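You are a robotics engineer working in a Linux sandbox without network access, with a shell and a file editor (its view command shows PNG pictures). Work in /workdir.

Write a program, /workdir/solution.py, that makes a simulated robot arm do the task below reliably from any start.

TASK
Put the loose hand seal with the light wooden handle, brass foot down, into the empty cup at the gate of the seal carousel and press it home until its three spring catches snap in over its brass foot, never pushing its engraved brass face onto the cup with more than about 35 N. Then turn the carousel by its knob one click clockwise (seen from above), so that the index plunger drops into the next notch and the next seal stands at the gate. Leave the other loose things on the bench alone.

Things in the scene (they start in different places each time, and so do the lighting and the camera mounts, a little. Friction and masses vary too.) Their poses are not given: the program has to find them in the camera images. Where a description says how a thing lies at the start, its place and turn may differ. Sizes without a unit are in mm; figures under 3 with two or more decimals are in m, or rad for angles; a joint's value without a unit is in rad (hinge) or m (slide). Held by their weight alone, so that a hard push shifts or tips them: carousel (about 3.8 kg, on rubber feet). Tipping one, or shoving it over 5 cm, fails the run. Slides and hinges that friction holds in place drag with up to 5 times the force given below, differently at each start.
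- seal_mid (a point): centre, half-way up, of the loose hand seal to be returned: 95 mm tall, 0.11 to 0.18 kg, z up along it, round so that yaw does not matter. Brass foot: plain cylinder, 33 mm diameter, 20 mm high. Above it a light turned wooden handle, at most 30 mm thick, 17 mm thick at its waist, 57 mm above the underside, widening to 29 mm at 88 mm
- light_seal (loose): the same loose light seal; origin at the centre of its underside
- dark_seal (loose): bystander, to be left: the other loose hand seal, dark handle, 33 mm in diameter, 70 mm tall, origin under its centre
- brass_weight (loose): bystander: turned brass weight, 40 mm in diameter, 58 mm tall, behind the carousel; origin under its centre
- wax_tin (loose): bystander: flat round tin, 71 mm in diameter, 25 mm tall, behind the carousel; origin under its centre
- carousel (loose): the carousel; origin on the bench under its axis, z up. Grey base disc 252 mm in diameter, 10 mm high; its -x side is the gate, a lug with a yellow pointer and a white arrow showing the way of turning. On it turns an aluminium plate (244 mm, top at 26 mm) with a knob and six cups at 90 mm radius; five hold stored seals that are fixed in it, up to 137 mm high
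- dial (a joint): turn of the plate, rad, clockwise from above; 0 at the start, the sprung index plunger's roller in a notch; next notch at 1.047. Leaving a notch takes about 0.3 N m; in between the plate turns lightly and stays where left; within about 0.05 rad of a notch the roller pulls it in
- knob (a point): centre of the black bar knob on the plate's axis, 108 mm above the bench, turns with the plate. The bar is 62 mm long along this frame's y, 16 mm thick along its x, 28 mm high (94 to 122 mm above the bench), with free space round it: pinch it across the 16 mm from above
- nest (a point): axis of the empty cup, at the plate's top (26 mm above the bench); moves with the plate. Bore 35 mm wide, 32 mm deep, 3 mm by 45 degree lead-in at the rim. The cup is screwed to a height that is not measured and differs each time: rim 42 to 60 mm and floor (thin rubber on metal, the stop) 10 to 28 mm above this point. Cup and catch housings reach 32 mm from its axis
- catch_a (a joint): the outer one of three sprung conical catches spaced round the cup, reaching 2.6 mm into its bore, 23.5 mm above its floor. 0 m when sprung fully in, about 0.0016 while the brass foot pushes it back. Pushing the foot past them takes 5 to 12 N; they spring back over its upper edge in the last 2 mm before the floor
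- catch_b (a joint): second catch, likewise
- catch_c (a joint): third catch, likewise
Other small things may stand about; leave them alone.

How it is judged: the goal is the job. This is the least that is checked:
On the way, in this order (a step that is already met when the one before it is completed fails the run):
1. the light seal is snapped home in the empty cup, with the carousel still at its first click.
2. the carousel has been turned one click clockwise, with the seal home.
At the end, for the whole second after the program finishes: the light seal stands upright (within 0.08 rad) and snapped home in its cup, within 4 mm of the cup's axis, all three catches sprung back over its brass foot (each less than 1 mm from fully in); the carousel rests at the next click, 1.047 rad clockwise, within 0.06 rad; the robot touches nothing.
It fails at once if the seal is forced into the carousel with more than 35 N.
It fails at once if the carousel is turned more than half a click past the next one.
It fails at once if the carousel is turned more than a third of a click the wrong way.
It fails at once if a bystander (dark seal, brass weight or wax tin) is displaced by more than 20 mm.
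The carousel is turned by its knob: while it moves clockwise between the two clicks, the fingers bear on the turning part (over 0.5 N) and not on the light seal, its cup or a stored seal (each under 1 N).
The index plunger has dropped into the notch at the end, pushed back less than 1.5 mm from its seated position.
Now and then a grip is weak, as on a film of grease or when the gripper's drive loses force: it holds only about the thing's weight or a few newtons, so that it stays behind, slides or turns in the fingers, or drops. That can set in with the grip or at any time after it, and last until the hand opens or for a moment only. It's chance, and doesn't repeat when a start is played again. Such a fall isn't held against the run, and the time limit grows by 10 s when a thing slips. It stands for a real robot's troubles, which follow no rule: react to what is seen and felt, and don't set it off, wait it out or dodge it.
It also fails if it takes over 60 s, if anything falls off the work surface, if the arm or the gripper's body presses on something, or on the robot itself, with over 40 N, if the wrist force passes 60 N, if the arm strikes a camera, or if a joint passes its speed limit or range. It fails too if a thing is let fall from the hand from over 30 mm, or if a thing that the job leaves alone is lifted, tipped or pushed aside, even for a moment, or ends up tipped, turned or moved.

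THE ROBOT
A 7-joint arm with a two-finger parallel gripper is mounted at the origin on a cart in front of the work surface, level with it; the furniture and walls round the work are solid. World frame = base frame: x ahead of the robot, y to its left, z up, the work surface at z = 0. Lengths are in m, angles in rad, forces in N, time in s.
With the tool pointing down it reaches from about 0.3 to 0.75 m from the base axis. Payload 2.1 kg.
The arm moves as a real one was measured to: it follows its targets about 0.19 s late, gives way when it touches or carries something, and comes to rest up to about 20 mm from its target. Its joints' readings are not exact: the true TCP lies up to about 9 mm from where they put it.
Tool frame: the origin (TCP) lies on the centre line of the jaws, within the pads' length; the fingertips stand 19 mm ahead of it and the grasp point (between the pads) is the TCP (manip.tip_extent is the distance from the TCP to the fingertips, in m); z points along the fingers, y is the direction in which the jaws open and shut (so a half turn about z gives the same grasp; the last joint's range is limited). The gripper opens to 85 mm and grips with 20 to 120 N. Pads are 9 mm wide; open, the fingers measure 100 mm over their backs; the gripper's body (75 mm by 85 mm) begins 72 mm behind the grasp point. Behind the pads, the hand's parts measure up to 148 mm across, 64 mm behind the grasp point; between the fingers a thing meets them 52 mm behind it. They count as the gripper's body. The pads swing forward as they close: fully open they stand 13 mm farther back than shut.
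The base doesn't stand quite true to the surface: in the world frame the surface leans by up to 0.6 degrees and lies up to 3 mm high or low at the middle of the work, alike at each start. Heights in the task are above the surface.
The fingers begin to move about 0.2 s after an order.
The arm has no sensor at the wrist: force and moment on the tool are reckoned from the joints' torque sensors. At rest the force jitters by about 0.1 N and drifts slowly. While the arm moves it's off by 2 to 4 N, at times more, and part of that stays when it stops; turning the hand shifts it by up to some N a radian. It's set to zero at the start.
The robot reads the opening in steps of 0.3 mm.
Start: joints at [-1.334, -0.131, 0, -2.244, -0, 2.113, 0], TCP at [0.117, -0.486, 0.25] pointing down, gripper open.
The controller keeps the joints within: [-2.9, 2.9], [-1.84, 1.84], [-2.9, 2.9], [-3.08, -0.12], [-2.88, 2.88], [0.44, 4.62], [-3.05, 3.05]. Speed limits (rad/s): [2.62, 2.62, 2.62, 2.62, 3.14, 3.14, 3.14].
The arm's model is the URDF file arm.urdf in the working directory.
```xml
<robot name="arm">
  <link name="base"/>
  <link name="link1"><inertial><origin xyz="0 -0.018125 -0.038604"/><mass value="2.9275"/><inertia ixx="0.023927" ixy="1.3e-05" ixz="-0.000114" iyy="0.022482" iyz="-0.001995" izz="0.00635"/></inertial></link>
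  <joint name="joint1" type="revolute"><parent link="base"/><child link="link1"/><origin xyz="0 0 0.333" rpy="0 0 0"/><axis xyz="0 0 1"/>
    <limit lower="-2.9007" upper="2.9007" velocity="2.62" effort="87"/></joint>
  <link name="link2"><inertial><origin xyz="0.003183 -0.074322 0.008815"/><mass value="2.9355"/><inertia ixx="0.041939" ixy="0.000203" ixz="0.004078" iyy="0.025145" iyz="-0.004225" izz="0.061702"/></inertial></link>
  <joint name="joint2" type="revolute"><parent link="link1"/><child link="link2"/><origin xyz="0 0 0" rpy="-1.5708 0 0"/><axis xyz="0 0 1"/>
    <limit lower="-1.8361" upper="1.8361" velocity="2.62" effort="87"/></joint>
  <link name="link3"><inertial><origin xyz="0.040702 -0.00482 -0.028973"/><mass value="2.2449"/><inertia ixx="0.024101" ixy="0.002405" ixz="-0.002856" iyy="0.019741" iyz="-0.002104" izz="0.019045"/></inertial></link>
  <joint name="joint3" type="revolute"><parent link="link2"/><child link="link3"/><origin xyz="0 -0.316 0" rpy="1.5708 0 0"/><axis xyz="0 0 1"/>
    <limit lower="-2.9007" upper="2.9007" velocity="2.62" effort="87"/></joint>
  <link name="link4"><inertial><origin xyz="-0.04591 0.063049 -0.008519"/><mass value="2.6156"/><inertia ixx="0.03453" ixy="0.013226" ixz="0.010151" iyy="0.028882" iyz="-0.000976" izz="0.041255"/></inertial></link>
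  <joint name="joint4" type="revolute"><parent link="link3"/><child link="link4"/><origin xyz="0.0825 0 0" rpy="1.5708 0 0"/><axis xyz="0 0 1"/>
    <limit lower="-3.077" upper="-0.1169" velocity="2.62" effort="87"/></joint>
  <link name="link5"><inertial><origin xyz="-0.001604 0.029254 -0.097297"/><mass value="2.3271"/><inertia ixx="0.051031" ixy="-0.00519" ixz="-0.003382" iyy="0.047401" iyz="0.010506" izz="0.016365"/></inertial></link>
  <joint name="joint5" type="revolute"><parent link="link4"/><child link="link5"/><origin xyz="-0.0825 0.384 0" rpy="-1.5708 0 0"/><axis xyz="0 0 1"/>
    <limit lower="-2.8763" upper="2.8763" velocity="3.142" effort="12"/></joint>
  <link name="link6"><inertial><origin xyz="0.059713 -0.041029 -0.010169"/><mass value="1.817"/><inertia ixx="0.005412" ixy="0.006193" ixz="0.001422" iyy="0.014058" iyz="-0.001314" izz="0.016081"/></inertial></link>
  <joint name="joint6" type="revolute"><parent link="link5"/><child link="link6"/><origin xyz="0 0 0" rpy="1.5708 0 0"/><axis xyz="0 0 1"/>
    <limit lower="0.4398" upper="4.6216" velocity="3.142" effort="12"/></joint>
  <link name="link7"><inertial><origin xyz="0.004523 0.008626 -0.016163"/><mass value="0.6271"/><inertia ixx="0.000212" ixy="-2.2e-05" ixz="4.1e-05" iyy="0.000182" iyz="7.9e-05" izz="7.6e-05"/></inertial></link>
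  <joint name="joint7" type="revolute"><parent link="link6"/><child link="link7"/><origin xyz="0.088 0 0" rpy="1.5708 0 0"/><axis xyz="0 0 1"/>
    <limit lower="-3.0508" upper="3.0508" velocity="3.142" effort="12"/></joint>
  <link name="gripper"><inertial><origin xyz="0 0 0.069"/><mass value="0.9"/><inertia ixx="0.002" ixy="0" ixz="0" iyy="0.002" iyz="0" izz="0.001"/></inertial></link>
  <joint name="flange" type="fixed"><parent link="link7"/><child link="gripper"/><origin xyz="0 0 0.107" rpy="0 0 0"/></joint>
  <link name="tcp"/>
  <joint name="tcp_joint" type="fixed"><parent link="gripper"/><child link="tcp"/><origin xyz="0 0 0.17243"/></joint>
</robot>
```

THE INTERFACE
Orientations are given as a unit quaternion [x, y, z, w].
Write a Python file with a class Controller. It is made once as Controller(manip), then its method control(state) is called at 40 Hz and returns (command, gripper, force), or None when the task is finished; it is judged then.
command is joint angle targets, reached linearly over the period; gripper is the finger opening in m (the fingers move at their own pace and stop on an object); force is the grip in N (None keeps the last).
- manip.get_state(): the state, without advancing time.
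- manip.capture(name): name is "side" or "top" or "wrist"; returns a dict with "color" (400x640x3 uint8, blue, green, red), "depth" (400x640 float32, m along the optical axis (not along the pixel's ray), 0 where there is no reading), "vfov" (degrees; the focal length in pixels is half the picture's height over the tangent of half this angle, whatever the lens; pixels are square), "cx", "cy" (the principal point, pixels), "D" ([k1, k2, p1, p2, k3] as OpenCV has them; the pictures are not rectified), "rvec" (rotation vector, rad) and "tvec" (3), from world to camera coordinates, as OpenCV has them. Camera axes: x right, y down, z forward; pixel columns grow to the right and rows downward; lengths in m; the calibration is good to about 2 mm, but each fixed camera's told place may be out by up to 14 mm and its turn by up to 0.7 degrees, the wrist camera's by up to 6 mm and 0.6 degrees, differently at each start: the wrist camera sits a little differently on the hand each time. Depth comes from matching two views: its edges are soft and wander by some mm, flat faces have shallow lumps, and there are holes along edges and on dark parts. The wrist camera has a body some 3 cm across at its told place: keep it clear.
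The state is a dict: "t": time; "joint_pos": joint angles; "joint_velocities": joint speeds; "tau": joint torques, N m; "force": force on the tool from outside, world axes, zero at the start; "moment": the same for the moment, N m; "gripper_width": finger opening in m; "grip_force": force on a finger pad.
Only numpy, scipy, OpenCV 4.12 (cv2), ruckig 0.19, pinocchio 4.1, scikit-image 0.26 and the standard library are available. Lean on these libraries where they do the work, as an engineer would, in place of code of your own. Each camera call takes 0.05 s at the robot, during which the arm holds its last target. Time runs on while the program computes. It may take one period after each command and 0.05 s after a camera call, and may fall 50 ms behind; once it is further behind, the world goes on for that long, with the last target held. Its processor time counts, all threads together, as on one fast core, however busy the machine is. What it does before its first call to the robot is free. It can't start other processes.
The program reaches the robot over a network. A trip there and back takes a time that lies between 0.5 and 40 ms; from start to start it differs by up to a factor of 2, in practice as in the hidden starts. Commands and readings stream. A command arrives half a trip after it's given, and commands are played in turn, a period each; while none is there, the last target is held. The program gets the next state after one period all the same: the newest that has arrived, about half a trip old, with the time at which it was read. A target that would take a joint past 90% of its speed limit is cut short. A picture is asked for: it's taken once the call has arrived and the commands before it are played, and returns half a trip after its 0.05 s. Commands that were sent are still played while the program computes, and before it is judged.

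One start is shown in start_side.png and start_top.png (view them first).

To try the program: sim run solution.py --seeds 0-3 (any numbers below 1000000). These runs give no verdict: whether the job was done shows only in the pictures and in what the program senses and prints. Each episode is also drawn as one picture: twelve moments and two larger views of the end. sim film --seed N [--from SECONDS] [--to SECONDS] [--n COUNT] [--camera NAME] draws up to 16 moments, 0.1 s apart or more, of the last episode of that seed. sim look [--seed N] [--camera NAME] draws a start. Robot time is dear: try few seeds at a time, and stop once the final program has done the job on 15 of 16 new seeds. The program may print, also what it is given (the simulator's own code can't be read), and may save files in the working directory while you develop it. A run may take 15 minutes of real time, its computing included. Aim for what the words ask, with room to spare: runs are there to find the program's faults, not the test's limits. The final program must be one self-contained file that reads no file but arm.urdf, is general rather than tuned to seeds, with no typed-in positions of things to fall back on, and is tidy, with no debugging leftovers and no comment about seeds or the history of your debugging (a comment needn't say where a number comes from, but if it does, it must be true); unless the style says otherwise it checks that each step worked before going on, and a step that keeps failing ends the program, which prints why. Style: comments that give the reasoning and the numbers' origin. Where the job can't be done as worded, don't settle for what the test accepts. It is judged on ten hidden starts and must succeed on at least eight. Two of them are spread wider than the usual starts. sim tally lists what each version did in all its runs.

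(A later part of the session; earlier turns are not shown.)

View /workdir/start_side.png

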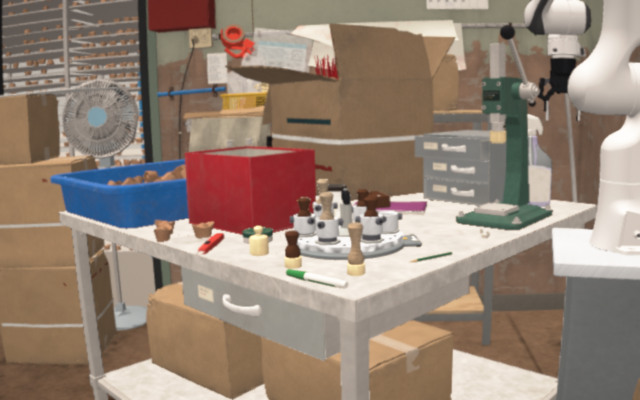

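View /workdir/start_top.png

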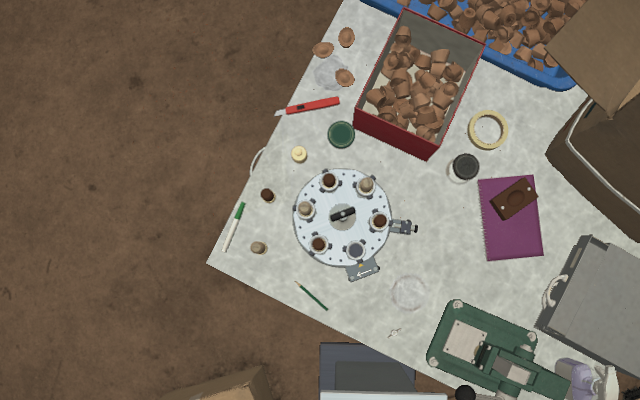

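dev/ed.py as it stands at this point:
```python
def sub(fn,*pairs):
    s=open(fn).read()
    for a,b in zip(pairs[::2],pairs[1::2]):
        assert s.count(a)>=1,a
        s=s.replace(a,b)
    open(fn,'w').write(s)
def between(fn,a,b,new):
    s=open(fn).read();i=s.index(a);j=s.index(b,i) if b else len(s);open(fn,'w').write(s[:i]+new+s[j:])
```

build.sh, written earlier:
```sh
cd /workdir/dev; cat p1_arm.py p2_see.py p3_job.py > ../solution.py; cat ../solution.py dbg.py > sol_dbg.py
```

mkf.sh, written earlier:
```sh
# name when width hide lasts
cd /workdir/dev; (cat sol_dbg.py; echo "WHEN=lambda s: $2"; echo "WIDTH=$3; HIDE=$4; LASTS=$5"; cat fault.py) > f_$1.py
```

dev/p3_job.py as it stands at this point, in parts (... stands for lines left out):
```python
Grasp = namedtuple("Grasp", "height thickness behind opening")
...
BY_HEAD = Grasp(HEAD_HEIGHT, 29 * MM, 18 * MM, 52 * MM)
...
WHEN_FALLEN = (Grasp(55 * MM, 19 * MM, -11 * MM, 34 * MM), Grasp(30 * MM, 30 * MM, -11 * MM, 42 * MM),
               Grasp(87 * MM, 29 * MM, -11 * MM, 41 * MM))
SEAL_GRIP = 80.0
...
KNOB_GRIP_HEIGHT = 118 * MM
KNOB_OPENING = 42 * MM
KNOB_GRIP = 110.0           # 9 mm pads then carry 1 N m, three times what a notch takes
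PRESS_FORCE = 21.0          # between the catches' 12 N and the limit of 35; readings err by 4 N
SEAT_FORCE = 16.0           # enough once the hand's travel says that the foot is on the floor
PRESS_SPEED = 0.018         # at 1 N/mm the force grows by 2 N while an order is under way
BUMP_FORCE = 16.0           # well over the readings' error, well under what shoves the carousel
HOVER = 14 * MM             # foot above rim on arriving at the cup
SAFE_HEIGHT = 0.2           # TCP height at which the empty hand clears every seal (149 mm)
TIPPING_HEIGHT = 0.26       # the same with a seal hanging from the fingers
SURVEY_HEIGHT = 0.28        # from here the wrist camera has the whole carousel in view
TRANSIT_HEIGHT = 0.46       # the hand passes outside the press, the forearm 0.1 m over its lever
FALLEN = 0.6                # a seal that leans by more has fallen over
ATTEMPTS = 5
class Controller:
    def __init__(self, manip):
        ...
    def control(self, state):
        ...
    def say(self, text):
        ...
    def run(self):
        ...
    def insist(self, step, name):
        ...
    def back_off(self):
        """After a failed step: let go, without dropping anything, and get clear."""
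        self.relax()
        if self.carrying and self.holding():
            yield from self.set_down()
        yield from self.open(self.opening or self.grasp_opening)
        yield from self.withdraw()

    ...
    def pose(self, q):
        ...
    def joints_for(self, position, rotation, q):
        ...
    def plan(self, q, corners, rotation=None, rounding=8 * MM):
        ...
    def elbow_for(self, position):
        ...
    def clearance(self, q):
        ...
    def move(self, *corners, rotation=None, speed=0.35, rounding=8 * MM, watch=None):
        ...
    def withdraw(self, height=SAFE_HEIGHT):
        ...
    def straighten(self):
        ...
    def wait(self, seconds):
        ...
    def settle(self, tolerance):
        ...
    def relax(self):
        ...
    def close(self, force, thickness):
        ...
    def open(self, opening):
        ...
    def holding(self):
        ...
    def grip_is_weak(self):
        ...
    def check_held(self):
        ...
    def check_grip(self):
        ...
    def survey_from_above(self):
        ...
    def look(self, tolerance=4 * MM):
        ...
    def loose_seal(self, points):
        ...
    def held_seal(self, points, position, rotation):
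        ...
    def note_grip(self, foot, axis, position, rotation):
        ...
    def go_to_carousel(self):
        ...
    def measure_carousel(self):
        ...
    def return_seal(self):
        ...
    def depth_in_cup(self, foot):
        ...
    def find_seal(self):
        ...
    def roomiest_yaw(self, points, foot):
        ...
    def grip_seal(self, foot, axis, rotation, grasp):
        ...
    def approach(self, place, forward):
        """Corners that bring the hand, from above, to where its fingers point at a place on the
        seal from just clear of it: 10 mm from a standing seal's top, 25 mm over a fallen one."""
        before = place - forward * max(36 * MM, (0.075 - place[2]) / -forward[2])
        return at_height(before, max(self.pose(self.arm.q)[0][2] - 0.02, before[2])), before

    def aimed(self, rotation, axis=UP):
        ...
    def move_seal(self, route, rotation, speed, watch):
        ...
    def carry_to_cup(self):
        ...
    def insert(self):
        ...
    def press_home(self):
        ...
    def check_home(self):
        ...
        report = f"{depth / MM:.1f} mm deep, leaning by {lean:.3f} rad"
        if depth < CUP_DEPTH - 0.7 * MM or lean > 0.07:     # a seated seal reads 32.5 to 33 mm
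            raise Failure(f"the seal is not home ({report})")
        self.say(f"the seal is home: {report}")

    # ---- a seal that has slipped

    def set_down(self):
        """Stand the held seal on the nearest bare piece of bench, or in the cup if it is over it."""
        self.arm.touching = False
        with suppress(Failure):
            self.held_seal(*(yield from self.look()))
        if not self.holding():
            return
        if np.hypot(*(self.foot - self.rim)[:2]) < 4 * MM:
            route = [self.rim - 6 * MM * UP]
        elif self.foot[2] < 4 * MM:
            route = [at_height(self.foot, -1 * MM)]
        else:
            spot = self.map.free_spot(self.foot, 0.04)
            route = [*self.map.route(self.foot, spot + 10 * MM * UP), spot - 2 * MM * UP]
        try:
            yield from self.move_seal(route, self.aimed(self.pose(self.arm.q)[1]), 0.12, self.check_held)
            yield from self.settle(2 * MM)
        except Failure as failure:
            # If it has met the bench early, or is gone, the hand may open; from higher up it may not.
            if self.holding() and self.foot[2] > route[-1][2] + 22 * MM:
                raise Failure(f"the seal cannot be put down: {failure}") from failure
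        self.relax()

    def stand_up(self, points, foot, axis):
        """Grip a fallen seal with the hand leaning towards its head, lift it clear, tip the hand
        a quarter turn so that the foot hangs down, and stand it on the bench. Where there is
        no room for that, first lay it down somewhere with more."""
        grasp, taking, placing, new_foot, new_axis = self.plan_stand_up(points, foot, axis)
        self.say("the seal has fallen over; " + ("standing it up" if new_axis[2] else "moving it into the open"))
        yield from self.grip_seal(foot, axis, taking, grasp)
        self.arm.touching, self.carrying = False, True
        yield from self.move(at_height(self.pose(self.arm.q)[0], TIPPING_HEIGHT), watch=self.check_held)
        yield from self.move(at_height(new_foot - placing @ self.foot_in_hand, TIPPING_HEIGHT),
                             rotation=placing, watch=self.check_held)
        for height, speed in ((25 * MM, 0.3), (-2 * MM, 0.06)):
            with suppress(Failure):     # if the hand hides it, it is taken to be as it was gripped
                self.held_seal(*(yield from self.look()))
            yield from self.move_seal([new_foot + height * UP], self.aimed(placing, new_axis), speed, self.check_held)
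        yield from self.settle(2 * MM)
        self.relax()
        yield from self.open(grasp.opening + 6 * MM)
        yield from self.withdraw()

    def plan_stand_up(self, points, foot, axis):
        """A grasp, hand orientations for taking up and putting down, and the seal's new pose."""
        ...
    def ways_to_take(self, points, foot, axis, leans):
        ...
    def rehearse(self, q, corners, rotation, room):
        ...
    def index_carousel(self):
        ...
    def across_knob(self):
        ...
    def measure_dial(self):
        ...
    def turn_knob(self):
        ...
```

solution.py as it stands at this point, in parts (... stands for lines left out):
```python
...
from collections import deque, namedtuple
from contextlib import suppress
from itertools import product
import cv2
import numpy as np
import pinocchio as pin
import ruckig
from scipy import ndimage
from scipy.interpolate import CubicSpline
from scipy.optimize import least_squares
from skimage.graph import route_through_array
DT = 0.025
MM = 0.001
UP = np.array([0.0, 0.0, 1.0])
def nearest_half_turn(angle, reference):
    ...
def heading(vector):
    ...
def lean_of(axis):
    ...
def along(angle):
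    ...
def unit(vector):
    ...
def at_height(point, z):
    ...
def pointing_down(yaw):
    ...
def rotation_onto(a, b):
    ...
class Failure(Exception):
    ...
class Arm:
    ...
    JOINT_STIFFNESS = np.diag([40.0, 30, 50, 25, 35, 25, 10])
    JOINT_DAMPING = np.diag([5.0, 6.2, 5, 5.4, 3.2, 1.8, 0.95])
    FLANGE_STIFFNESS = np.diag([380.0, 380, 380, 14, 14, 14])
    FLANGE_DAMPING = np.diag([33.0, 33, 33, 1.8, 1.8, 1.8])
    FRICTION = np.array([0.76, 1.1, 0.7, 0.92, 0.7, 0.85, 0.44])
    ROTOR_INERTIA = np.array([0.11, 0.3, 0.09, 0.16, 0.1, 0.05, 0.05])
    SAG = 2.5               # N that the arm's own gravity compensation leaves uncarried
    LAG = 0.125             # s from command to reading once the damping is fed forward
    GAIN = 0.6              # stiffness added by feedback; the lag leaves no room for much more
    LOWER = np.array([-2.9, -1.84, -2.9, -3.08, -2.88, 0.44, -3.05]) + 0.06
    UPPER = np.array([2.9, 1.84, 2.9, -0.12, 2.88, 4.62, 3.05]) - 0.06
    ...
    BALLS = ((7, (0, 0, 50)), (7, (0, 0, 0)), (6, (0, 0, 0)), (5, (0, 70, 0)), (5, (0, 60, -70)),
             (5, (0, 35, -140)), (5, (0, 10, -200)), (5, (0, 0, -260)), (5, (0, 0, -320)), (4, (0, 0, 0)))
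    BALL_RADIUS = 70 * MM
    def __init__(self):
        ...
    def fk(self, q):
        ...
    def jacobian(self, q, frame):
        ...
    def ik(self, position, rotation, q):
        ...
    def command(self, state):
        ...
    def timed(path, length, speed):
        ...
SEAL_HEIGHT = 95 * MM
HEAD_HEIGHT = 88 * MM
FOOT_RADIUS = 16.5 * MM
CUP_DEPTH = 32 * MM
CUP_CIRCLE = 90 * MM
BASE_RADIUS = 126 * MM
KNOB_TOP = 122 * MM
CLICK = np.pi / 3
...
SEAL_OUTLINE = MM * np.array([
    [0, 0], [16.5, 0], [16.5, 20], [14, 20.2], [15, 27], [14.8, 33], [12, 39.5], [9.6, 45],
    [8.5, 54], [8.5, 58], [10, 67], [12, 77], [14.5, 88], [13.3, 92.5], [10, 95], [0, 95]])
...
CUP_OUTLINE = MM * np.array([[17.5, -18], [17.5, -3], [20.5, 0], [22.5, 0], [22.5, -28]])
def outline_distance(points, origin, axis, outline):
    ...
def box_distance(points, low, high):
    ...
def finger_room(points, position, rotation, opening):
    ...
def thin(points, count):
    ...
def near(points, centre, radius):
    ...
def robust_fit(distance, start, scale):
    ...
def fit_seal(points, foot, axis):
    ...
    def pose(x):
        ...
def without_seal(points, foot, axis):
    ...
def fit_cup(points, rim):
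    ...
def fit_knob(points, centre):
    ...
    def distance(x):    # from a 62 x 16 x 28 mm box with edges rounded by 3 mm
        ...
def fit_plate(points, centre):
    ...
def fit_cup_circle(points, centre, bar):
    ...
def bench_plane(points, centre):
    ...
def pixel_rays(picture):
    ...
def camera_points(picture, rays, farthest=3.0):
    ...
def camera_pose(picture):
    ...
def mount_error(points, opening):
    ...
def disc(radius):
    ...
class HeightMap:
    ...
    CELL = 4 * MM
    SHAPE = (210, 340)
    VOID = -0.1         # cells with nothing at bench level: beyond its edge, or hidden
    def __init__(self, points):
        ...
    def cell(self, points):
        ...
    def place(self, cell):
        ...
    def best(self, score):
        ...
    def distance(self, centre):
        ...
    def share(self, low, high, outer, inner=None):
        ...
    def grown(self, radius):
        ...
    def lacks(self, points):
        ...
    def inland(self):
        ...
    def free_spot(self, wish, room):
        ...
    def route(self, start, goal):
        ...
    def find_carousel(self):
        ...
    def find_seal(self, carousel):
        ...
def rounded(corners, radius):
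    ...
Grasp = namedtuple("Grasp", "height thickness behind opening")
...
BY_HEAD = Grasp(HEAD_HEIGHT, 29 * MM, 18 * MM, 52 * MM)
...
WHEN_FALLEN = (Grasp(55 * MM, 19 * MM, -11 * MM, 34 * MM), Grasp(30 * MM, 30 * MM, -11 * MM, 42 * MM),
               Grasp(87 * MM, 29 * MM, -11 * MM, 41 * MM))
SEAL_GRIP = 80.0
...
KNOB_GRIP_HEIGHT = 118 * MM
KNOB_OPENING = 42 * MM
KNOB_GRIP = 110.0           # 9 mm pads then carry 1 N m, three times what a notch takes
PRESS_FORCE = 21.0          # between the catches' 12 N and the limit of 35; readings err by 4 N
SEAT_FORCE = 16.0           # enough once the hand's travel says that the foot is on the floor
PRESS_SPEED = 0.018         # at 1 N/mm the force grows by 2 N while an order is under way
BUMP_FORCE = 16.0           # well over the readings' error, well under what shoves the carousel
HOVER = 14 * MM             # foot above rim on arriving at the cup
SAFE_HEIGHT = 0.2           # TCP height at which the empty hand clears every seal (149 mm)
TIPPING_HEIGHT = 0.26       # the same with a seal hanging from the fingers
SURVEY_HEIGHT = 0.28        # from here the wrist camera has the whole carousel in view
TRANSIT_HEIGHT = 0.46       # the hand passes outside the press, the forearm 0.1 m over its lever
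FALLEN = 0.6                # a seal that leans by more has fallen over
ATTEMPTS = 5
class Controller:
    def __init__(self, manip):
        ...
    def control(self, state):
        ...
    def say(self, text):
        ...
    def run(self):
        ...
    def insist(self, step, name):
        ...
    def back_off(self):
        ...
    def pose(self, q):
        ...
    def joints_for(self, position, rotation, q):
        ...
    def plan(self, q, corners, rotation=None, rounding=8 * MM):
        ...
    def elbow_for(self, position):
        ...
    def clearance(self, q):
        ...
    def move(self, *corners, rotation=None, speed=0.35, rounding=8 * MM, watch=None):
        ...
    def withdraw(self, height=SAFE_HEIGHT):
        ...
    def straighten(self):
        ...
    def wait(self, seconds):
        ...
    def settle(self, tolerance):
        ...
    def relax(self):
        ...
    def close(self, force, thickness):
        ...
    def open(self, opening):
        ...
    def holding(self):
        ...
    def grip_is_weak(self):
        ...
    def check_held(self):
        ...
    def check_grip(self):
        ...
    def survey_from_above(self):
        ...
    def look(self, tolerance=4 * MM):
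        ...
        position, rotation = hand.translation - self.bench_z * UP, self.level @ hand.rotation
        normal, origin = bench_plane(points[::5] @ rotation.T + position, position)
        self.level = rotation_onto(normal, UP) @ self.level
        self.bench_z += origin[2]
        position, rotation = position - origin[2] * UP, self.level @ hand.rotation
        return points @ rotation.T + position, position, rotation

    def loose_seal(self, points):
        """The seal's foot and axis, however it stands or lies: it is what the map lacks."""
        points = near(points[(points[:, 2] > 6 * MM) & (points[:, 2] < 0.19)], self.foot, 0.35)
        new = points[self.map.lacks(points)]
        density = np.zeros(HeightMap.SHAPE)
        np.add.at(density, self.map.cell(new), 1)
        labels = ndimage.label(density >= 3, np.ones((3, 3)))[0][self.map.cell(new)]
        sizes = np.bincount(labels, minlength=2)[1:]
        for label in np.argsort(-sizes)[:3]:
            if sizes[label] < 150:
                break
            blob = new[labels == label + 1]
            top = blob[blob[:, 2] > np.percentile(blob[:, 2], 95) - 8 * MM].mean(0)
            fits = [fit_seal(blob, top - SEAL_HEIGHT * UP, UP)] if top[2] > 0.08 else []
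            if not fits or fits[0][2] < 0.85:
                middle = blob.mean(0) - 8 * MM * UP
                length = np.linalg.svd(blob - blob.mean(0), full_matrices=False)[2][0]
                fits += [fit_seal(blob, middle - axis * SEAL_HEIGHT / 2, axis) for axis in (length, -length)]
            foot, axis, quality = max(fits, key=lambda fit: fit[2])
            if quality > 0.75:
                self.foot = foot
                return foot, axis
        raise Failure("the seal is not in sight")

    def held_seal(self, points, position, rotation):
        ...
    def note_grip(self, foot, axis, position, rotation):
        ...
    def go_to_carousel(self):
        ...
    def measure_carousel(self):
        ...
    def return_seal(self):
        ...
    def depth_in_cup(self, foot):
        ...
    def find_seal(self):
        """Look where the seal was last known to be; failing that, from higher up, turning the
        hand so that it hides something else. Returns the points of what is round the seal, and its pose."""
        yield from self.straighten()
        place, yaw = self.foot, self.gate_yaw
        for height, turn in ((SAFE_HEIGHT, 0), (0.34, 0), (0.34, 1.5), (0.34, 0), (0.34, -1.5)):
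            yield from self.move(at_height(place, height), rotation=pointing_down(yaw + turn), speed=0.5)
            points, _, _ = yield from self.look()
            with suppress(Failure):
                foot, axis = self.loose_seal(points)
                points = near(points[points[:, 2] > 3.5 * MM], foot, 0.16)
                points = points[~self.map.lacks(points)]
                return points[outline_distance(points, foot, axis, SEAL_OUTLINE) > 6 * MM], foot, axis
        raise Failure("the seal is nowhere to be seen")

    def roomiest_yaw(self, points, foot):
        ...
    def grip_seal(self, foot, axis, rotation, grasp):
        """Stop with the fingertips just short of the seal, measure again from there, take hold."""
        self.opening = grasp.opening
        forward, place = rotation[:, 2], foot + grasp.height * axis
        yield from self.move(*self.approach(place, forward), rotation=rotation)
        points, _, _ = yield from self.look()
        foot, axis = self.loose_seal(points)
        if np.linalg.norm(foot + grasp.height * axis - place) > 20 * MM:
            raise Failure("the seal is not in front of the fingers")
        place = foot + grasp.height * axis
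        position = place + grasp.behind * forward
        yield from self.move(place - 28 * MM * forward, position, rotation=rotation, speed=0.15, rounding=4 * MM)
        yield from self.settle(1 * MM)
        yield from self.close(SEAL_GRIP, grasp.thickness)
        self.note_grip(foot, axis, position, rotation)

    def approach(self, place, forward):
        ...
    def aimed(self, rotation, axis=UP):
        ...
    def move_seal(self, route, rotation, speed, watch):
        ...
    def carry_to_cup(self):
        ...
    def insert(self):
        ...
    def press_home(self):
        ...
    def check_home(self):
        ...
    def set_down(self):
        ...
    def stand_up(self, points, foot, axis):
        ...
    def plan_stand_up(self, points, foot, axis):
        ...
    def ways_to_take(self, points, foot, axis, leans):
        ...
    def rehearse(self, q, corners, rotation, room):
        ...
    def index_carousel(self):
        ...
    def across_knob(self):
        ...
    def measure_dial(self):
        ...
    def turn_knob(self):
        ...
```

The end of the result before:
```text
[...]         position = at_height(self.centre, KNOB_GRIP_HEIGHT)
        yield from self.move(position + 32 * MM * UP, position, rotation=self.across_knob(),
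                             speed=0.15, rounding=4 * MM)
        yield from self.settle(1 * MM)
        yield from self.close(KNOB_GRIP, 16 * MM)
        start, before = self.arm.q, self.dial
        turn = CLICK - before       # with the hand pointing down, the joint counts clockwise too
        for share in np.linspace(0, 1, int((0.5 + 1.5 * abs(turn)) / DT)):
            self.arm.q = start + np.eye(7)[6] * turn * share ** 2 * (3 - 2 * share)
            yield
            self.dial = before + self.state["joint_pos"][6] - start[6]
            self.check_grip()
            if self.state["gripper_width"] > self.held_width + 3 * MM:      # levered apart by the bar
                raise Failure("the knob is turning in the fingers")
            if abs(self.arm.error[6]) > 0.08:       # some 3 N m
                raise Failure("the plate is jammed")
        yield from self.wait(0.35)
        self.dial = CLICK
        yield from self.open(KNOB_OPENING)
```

```bash
cd /workdir/dev; python - <<'E'
from ed import *
sub('p3_job.py','''        yield from self.open(self.opening or self.grasp_opening)
''','''        if self.state["gripper_width"] < 5 * MM:    # shut on nothing: opening here could hit the seal
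            yield from self.withdraw()
        yield from self.open(self.opening or self.grasp_opening)
''',"10 mm from a standing seal's top","some 12 mm from a standing seal's top","from just clear of it: some 12 mm from a standing seal's top, 25 mm over a fallen one.","from just clear of it: 12 mm over a standing seal's top, 25 mm over a fallen one.")
E
sh build.sh; Z='s.pose(s.arm.q)[0][2]'; sh mkf.sh climb "$Z>0.125" 0.031 False 0.5
cat >> f_climb.py <<'E'
    _n = 0
    def ways_to_take(s, points, foot, axis, leans):
        s._n += 1
        return iter(()) if s._n == 1 else super().ways_to_take(points, foot, axis, leans)
E
cd ..; sim run dev/f_climb.py --seeds 12,6
```

```text
seed 12: ran (39.01 s, 0.2 s of it while the program computed)
  peaks (forces smoothed over 0.04 s; joint_speed as a share of its limit): {'wrist_N': 15.82, 'joint_speed': 0.53}
  printed:
    [  2.7 s] carousel at [0.563 0.012], rim 75 mm high, seal at [0.55  0.327]
    FAULT at 9.9917
    [ 11.4 s] returning the seal: it slipped out of the fingers
    [ 16.2 s] returning the seal: the grip has fallen to 24 N
    [ 24.4 s] the foot is 0.7 mm off the cup's axis and leans by 0.003 rad
    [ 29.0 s] pressed with 16 N, 33.5 mm deep by the hand's travel
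    [ 30.4 s] the seal is home: 32.9 mm deep, leaning by 0.017 rad
    [ 32.1 s] the plate is turned by -0.003 rad
    [ 37.5 s] the plate is turned by 1.044 rad
    [ 37.5 s] done: the seal is home and the carousel stands at the next click
    mount [-0.00225724  0.00171934 -0.00369711] level [ 1.73004271e-02  2.58694293e-02 -5.53599118e-05]
    log 20
seed 6: stopped at 23.76 s: the arm or the gripper's body pressed on something with over 40 N (arm forearm on seal_press_c5) (23.76 s, 0.15 s of it while the program computed)
  peaks (forces smoothed over 0.04 s; joint_speed as a share of its limit): {'wrist_N': 15.98, 'joint_speed': 0.53}
  printed:
    [  2.9 s] carousel at [0.595 0.064], rim 86 mm high, seal at [0.507 0.341]
    FAULT at 10.0083
    [ 11.4 s] returning the seal: it slipped out of the fingers
    [ 12.9 s] the seal has fallen over; moving it into the open
    [ 21.8 s] returning the seal: the hand ran into something
seed 6 drawn, picture: /workdir/pics/film_26_6.png
seed 12 drawn, picture: /workdir/pics/film_26_12.png
2 run
```

```bash
cd /workdir; sim film --seed 6 --from 16 --to 23.7 --n 16 --camera side
```

View /workdir/pics/part_4_6.png

View /workdir/pics/film_26_6.png

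```text
picture: /workdir/pics/part_4_6.png
```

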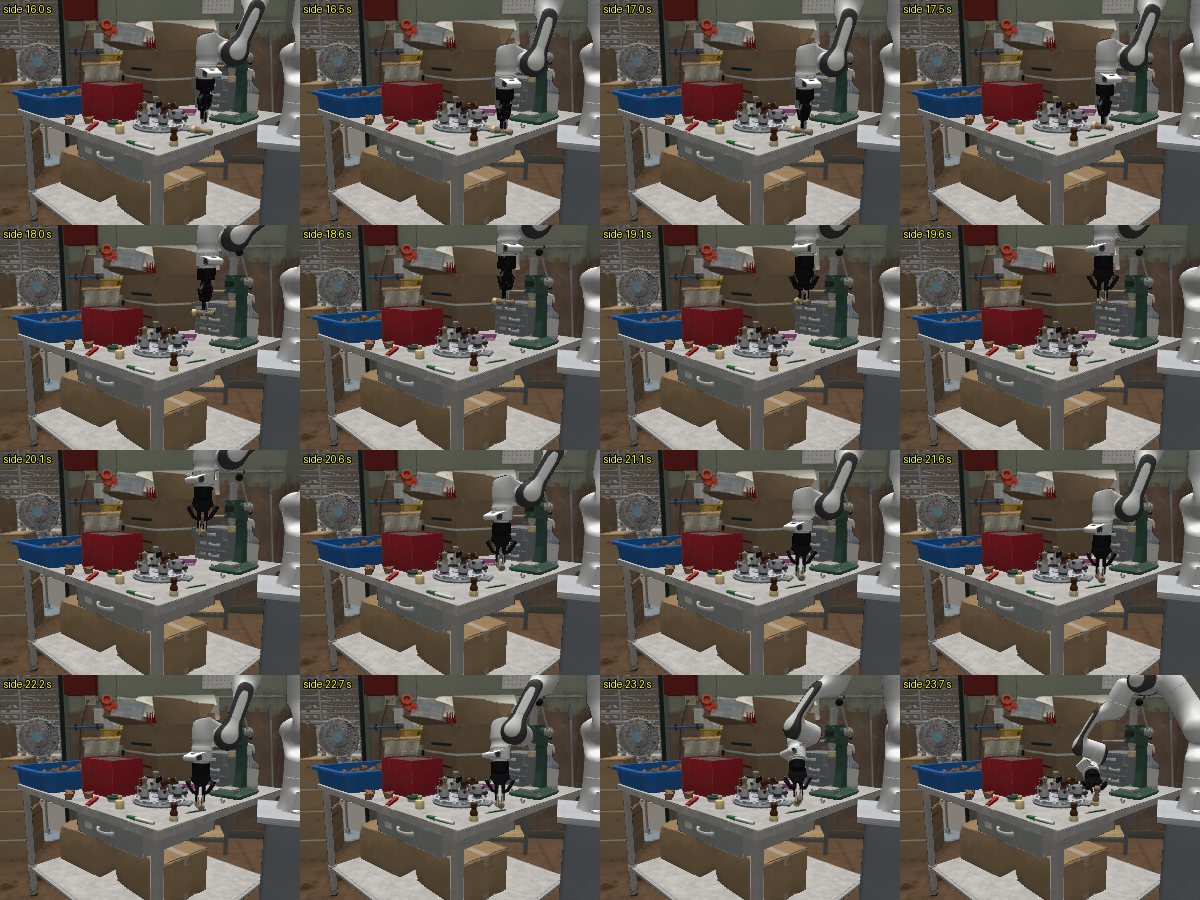

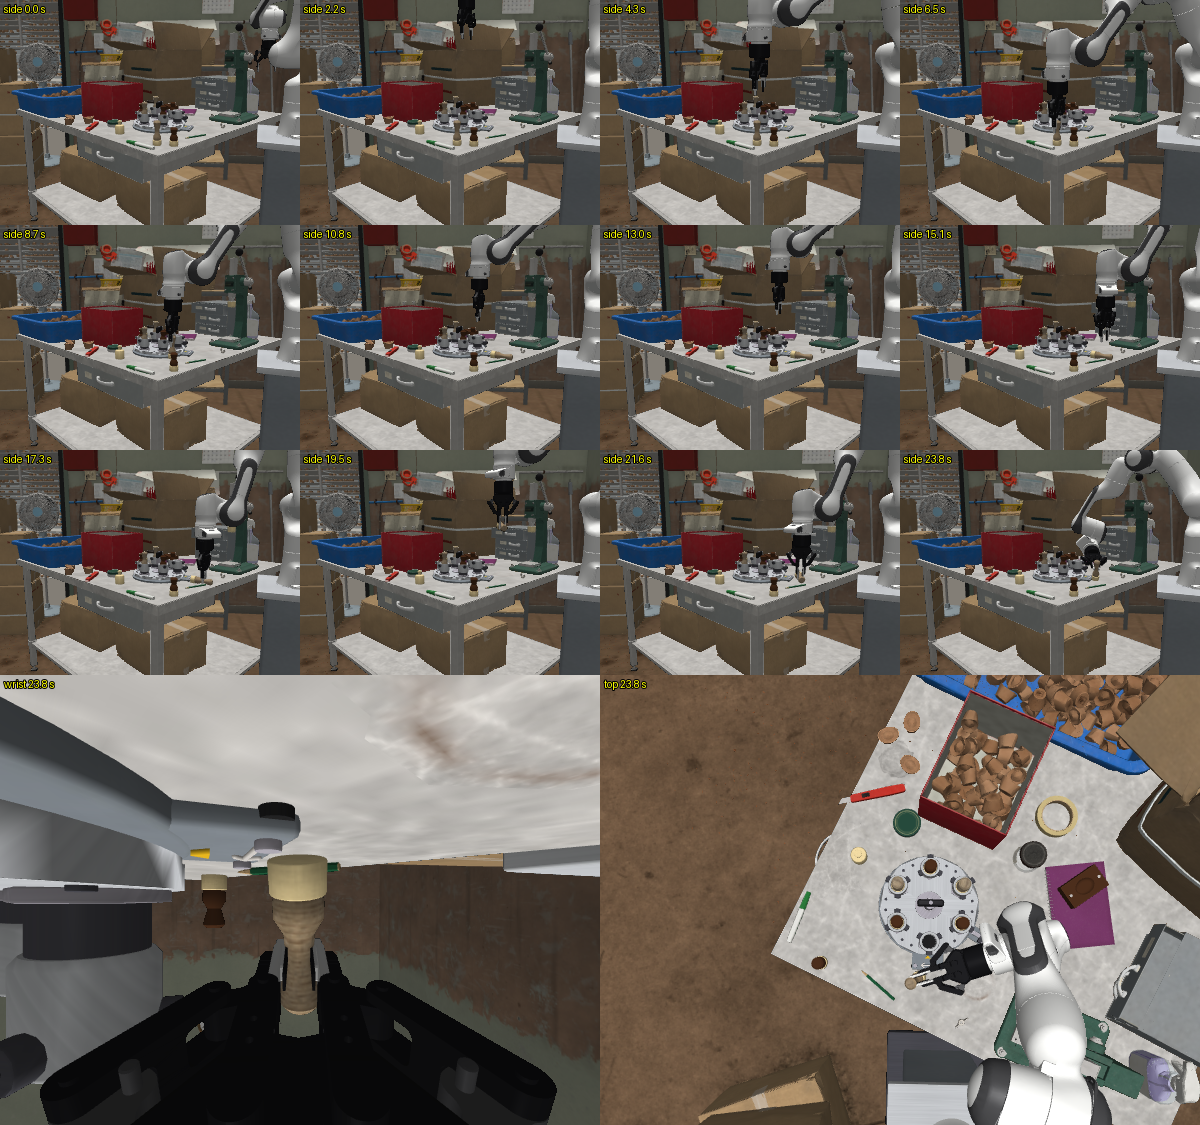

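```bash
cd /workdir/dev; python - <<'E'
from ed import *
f='p3_job.py'
between(f,"    def set_down(","    def stand_up(",'''    def set_down(self):
        """Put the held seal on the nearest bare piece of bench, or in the cup if it is over it."""
        self.arm.touching = False
        with suppress(Failure):
            self.held_seal(*(yield from self.look()))
        if not self.holding():
            return
        rotation = self.pose(self.arm.q)[1]
        # It is set upright only if that is a small turn of the hand, and there is room for it.
        if lean_of(rotation @ self.axis_in_hand) < FALLEN:
            with suppress(Failure):
                upright = self.aimed(rotation)
                self.rehearse(self.arm.q, [self.foot - upright @ self.foot_in_hand], upright, 0.0)
                rotation = upright
        # How far the seal's lowest point, on the edge of its foot, is below that foot's centre.
        edge = FOOT_RADIUS * np.sin(lean_of(rotation @ self.axis_in_hand))
        if np.hypot(*(self.foot - self.rim)[:2]) < 4 * MM:
            goal = self.rim - 4 * MM * UP
        elif self.foot[2] - edge < 8 * MM:
            goal = at_height(self.foot, edge)
        else:
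            goal = at_height(self.map.free_spot(self.foot, 0.04), edge)
            with suppress(Failure):     # stopped on the way: touch_down sees whether it may let go
                yield from self.move_seal(self.map.route(self.foot, goal + 8 * MM * UP), rotation, 0.12,
                                          self.check_held)
            self.relax()
        if self.holding():
            yield from self.touch_down(goal, rotation)

    def touch_down(self, foot, rotation):
        """Lower the seal slowly to 2 mm beyond where it should rest, so that the hand may open."""
        try:
            yield from self.move_seal([foot - 2 * MM * UP], rotation, 0.025, self.check_held)
            yield from self.settle(2.5 * MM)
        except Failure as failure:      # harmless if it has merely landed early, or is gone
            if self.holding() and self.foot[2] > foot[2] + 20 * MM:
                raise Failure(f"the seal cannot be put down: {failure}") from failure
        self.relax()

''')
between(f,"        for height, speed in ((25","        yield from self.open(grasp.opening + 6",'''        with suppress(Failure):     # if the hand hides it, it is taken to be as it was gripped
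            self.held_seal(*(yield from self.look()))
        placing = self.aimed(placing, new_axis)
        yield from self.move_seal([new_foot + 16 * MM * UP], placing, 0.3, self.check_held)
        with suppress(Failure):
            self.held_seal(*(yield from self.look()))
        yield from self.touch_down(new_foot, self.aimed(placing, new_axis))
''')
E
sh build.sh; Z='s.pose(s.arm.q)[0][2]'; D='np.hypot(*(s.pose(s.arm.q)[0]-s.rim)[:2])'; sh mkf.sh climb "$Z>0.125" 0.031 False 0.5;  sh mkf.sh low "$D<0.17" 0.0292 False 99
cat >> f_climb.py <<'E'
    _n = 0
    def ways_to_take(s, points, foot, axis, leans):
        s._n += 1
        return iter(()) if s._n == 1 else super().ways_to_take(points, foot, axis, leans)
E
cd ..; sim run dev/f_climb.py --seeds 6; sim run dev/f_low.py --seeds 16,18
```

```text
seed 6: stopped at 70.00 s: out of time (70.0 s, 1.14 s of it while the program computed)
  peaks (forces smoothed over 0.04 s; joint_speed as a share of its limit): {'wrist_N': 16.68, 'joint_speed': 0.53}
  printed:
    [  2.9 s] carousel at [0.595 0.064], rim 86 mm high, seal at [0.507 0.341]
    [  8.6 s] returning the seal: the grip has fallen to 32 N
    FAULT at 18.0917
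    [ 19.4 s] returning the seal: it slipped out of the fingers
    [ 21.0 s] the seal has fallen over; moving it into the open
    [ 34.3 s] the seal has fallen over; standing it up
    [ 37.2 s] returning the seal: the seal is not in sight
    [ 42.4 s] the seal has fallen over; standing it up
    [ 62.9 s] the foot is 0.4 mm off the cup's axis and leans by 0.003 rad
    [ 67.5 s] pressed with 16 N, 33.3 mm deep by the hand's travel
    [ 68.9 s] the seal is home: 32.8 mm deep, leaning by 0.017 rad
seed 6 drawn, picture: /workdir/pics/film_27_6.png
1 run
seed 16: ran (38.96 s, 0.38 s of it while the program computed)
  peaks (forces smoothed over 0.04 s; joint_speed as a share of its limit): {'wrist_N': 17.71, 'joint_speed': 0.54}
  printed:
    [  2.8 s] carousel at [0.554 0.051], rim 79 mm high, seal at [0.535 0.24 ]
    FAULT at 8.1417
    [  8.4 s] returning the seal: the grip has fallen to 0 N
    [ 14.9 s] returning the seal: the grip has fallen to 24 N
    [ 23.8 s] the foot is 1.2 mm off the cup's axis and leans by 0.007 rad
    [ 28.5 s] pressed with 16 N, 33.7 mm deep by the hand's travel
    [ 30.1 s] the seal is home: 33.1 mm deep, leaning by 0.011 rad
    [ 31.9 s] the plate is turned by -0.002 rad
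    [ 37.5 s] the plate is turned by 1.047 rad
    [ 37.5 s] done: the seal is home and the carousel stands at the next click
    mount [ 0.00272208  0.00225855 -0.00343504] level [ 7.76196249e-03  2.47481746e-02 -5.51336366e-05]
    log 21
seed 18: ran (49.75 s, 0.58 s of it while the program computed)
  peaks (forces smoothed over 0.04 s; joint_speed as a share of its limit): {'wrist_N': 19.26, 'joint_speed': 0.54}
  printed:
    [  2.8 s] carousel at [0.558 0.051], rim 86 mm high, seal at [0.621 0.309]
    FAULT at 8.575
    [  8.8 s] returning the seal: the grip has fallen to 3 N
    [ 13.2 s] the seal has fallen over; standing it up
    [ 35.4 s] the foot is 0.4 mm off the cup's axis and leans by 0.004 rad
    [ 39.5 s] pressed with 16 N, 33.6 mm deep by the hand's travel
    [ 40.9 s] the seal is home: 33.0 mm deep, leaning by 0.026 rad
    [ 42.7 s] the plate is turned by -0.001 rad
    [ 48.2 s] the plate is turned by 1.046 rad
    [ 48.2 s] done: the seal is home and the carousel stands at the next click
    mount [ 0.00288686  0.00034777 -0.00453941] level [ 0.01157057  0.02426647 -0.00017189]
    log 22
seed 16 drawn, picture: /workdir/pics/film_29_16.png
seed 18 drawn, picture: /workdir/pics/film_29_18.png
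2 run
```

```bash
cd /workdir/dev; python - <<'E'
from ed import *
f='p3_job.py'
sub(f,"def loose_seal(self, points):","def loose_seal(self, points, expected=None):",
'''however it stands or lies: it is what the map lacks."""''','''however it stands or lies: it is what the map lacks. The fit
        starts from the expected pose if there is one, else upright, else along its length."""''',
'''            fits = [fit_seal(blob, top - SEAL_HEIGHT * UP, UP)] if top[2] > 0.08 else []
            if not fits or fits[0][2] < 0.85:
''','''            start = expected or (top - SEAL_HEIGHT * UP, UP)
            fits = [fit_seal(blob, *start)] if expected or top[2] > 0.08 else []
            if not fits or fits[0][2] < 0.85:
''','''        foot, axis = self.loose_seal(points)
        if np.linalg.norm(foot + grasp''','''        foot, axis = self.loose_seal(points, (foot, axis))
        if np.linalg.norm(foot + grasp''')
E
sh build.sh; cd ..; awk 'length>120' solution.py; sim run solution.py --seeds 1000-1007
```

```text
seed 1000: ran (26.26 s, 0.12 s of it while the program computed)
  peaks (forces smoothed over 0.04 s; joint_speed as a share of its limit): {'wrist_N': 18.8, 'joint_speed': 0.54}
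  printed:
    [  2.5 s] carousel at [ 0.545 -0.08 ], rim 78 mm high, seal at [0.451 0.29 ]
    [ 11.4 s] the foot is 0.4 mm off the cup's axis and leans by 0.005 rad
    [ 16.1 s] pressed with 16 N, 33.3 mm deep by the hand's travel
    [ 17.6 s] the seal is home: 32.9 mm deep, leaning by 0.013 rad
    [ 19.4 s] the plate is turned by -0.000 rad
    [ 24.8 s] the plate is turned by 1.047 rad
    [ 24.8 s] done: the seal is home and the carousel stands at the next click
seed 1001: ran (24.53 s, 0.07 s of it while the program computed)
  peaks (forces smoothed over 0.04 s; joint_speed as a share of its limit): {'wrist_N': 16.61, 'joint_speed': 0.53}
  printed:
    [  2.8 s] carousel at [ 0.6   -0.032], rim 70 mm high, seal at [0.564 0.19 ]
    [ 10.7 s] the foot is 0.9 mm off the cup's axis and leans by 0.006 rad
    [ 14.7 s] pressed with 16 N, 33.2 mm deep by the hand's travel
    [ 16.1 s] the seal is home: 32.8 mm deep, leaning by 0.027 rad
    [ 17.8 s] the plate is turned by -0.003 rad
    [ 23.1 s] the plate is turned by 1.043 rad
    [ 23.1 s] done: the seal is home and the carousel stands at the next click
seed 1002: ran (25.35 s, 0.08 s of it while the program computed)
  peaks (forces smoothed over 0.04 s; joint_speed as a share of its limit): {'wrist_N': 17.35, 'joint_speed': 0.54}
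  printed:
    [  2.6 s] carousel at [ 0.565 -0.035], rim 75 mm high, seal at [0.671 0.229]
    [ 11.4 s] the foot is 1.0 mm off the cup's axis and leans by 0.006 rad
    [ 15.5 s] pressed with 16 N, 33.4 mm deep by the hand's travel
    [ 16.9 s] the seal is home: 32.7 mm deep, leaning by 0.019 rad
    [ 18.6 s] the plate is turned by -0.003 rad
    [ 23.9 s] the plate is turned by 1.045 rad
    [ 23.9 s] done: the seal is home and the carousel stands at the next click
seed 1003: ran (25.78 s, 0.07 s of it while the program computed)
  peaks (forces smoothed over 0.04 s; joint_speed as a share of its limit): {'wrist_N': 18.83, 'joint_speed': 0.56}
  printed:
    [  2.6 s] carousel at [0.544 0.008], rim 82 mm high, seal at [0.485 0.357]
    [ 11.4 s] the foot is 2.6 mm off the cup's axis and leans by 0.012 rad
    [ 12.1 s] the foot is 1.1 mm off the cup's axis and leans by 0.003 rad
    [ 15.9 s] pressed with 16 N, 33.3 mm deep by the hand's travel
    [ 17.3 s] the seal is home: 33.1 mm deep, leaning by 0.017 rad
    [ 18.9 s] the plate is turned by -0.004 rad
    [ 24.4 s] the plate is turned by 1.043 rad
    [ 24.4 s] done: the seal is home and the carousel stands at the next click
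seed 1004: ran (24.17 s, 0.06 s of it while the program computed)
  peaks (forces smoothed over 0.04 s; joint_speed as a share of its limit): {'wrist_N': 17.98, 'joint_speed': 0.53}
  printed:
    [  2.7 s] carousel at [0.581 0.025], rim 80 mm high, seal at [0.517 0.185]
    [ 10.2 s] the foot is 1.0 mm off the cup's axis and leans by 0.012 rad
    [ 14.2 s] pressed with 16 N, 33.3 mm deep by the hand's travel
    [ 15.6 s] the seal is home: 32.7 mm deep, leaning by 0.017 rad
    [ 17.4 s] the plate is turned by -0.005 rad
    [ 22.8 s] the plate is turned by 1.039 rad
    [ 22.8 s] done: the seal is home and the carousel stands at the next click
seed 1005: ran (25.67 s, 0.2 s of it while the program computed)
  peaks (forces smoothed over 0.04 s; joint_speed as a share of its limit): {'wrist_N': 14.79, 'joint_speed': 0.54}
  printed:
    [  2.6 s] carousel at [ 0.553 -0.032], rim 83 mm high, seal at [0.594 0.199]
    [ 11.0 s] the foot is 1.9 mm off the cup's axis and leans by 0.019 rad
    [ 15.5 s] pressed with 16 N, 33.3 mm deep by the hand's travel
    [ 17.1 s] the seal is home: 33.1 mm deep, leaning by 0.013 rad
    [ 18.8 s] the plate is turned by -0.003 rad
    [ 24.3 s] the plate is turned by 1.045 rad
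    [ 24.3 s] done: the seal is home and the carousel stands at the next click
seed 1006: ran (24.07 s, 0.07 s of it while the program computed)
  peaks (forces smoothed over 0.04 s; joint_speed as a share of its limit): {'wrist_N': 15.72, 'joint_speed': 0.53}
  printed:
    [  2.6 s] carousel at [0.533 0.03 ], rim 83 mm high, seal at [0.468 0.208]
    [ 10.1 s] the foot is 0.5 mm off the cup's axis and leans by 0.006 rad
    [ 14.0 s] pressed with 16 N, 33.3 mm deep by the hand's travel
    [ 15.4 s] the seal is home: 32.9 mm deep, leaning by 0.017 rad
    [ 17.2 s] the plate is turned by -0.004 rad
    [ 22.7 s] the plate is turned by 1.043 rad
    [ 22.7 s] done: the seal is home and the carousel stands at the next click
seed 1007: ran (25.07 s, 0.12 s of it while the program computed)
  peaks (forces smoothed over 0.04 s; joint_speed as a share of its limit): {'wrist_N': 14.37, 'joint_speed': 0.54}
  printed:
    [  2.8 s] carousel at [0.594 0.021], rim 79 mm high, seal at [0.568 0.245]
    [ 10.5 s] the foot is 1.1 mm off the cup's axis and leans by 0.006 rad
    [ 15.0 s] pressed with 16 N, 33.6 mm deep by the hand's travel
    [ 16.4 s] the seal is home: 33.1 mm deep, leaning by 0.023 rad
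    [ 18.1 s] the plate is turned by -0.003 rad
    [ 23.6 s] the plate is turned by 1.043 rad
    [ 23.6 s] done: the seal is home and the carousel stands at the next click
seed 1000 drawn, picture: /workdir/pics/film_37_1000.png
seed 1001 drawn, picture: /workdir/pics/film_37_1001.png
seed 1002 drawn, picture: /workdir/pics/film_37_1002.png
seed 1003 drawn, picture: /workdir/pics/film_37_1003.png
seed 1004 drawn, picture: /workdir/pics/film_37_1004.png
seed 1005 drawn, picture: /workdir/pics/film_37_1005.png
seed 1006 drawn, picture: /workdir/pics/film_37_1006.png
seed 1007 drawn, picture: /workdir/pics/film_37_1007.png
8 run
```

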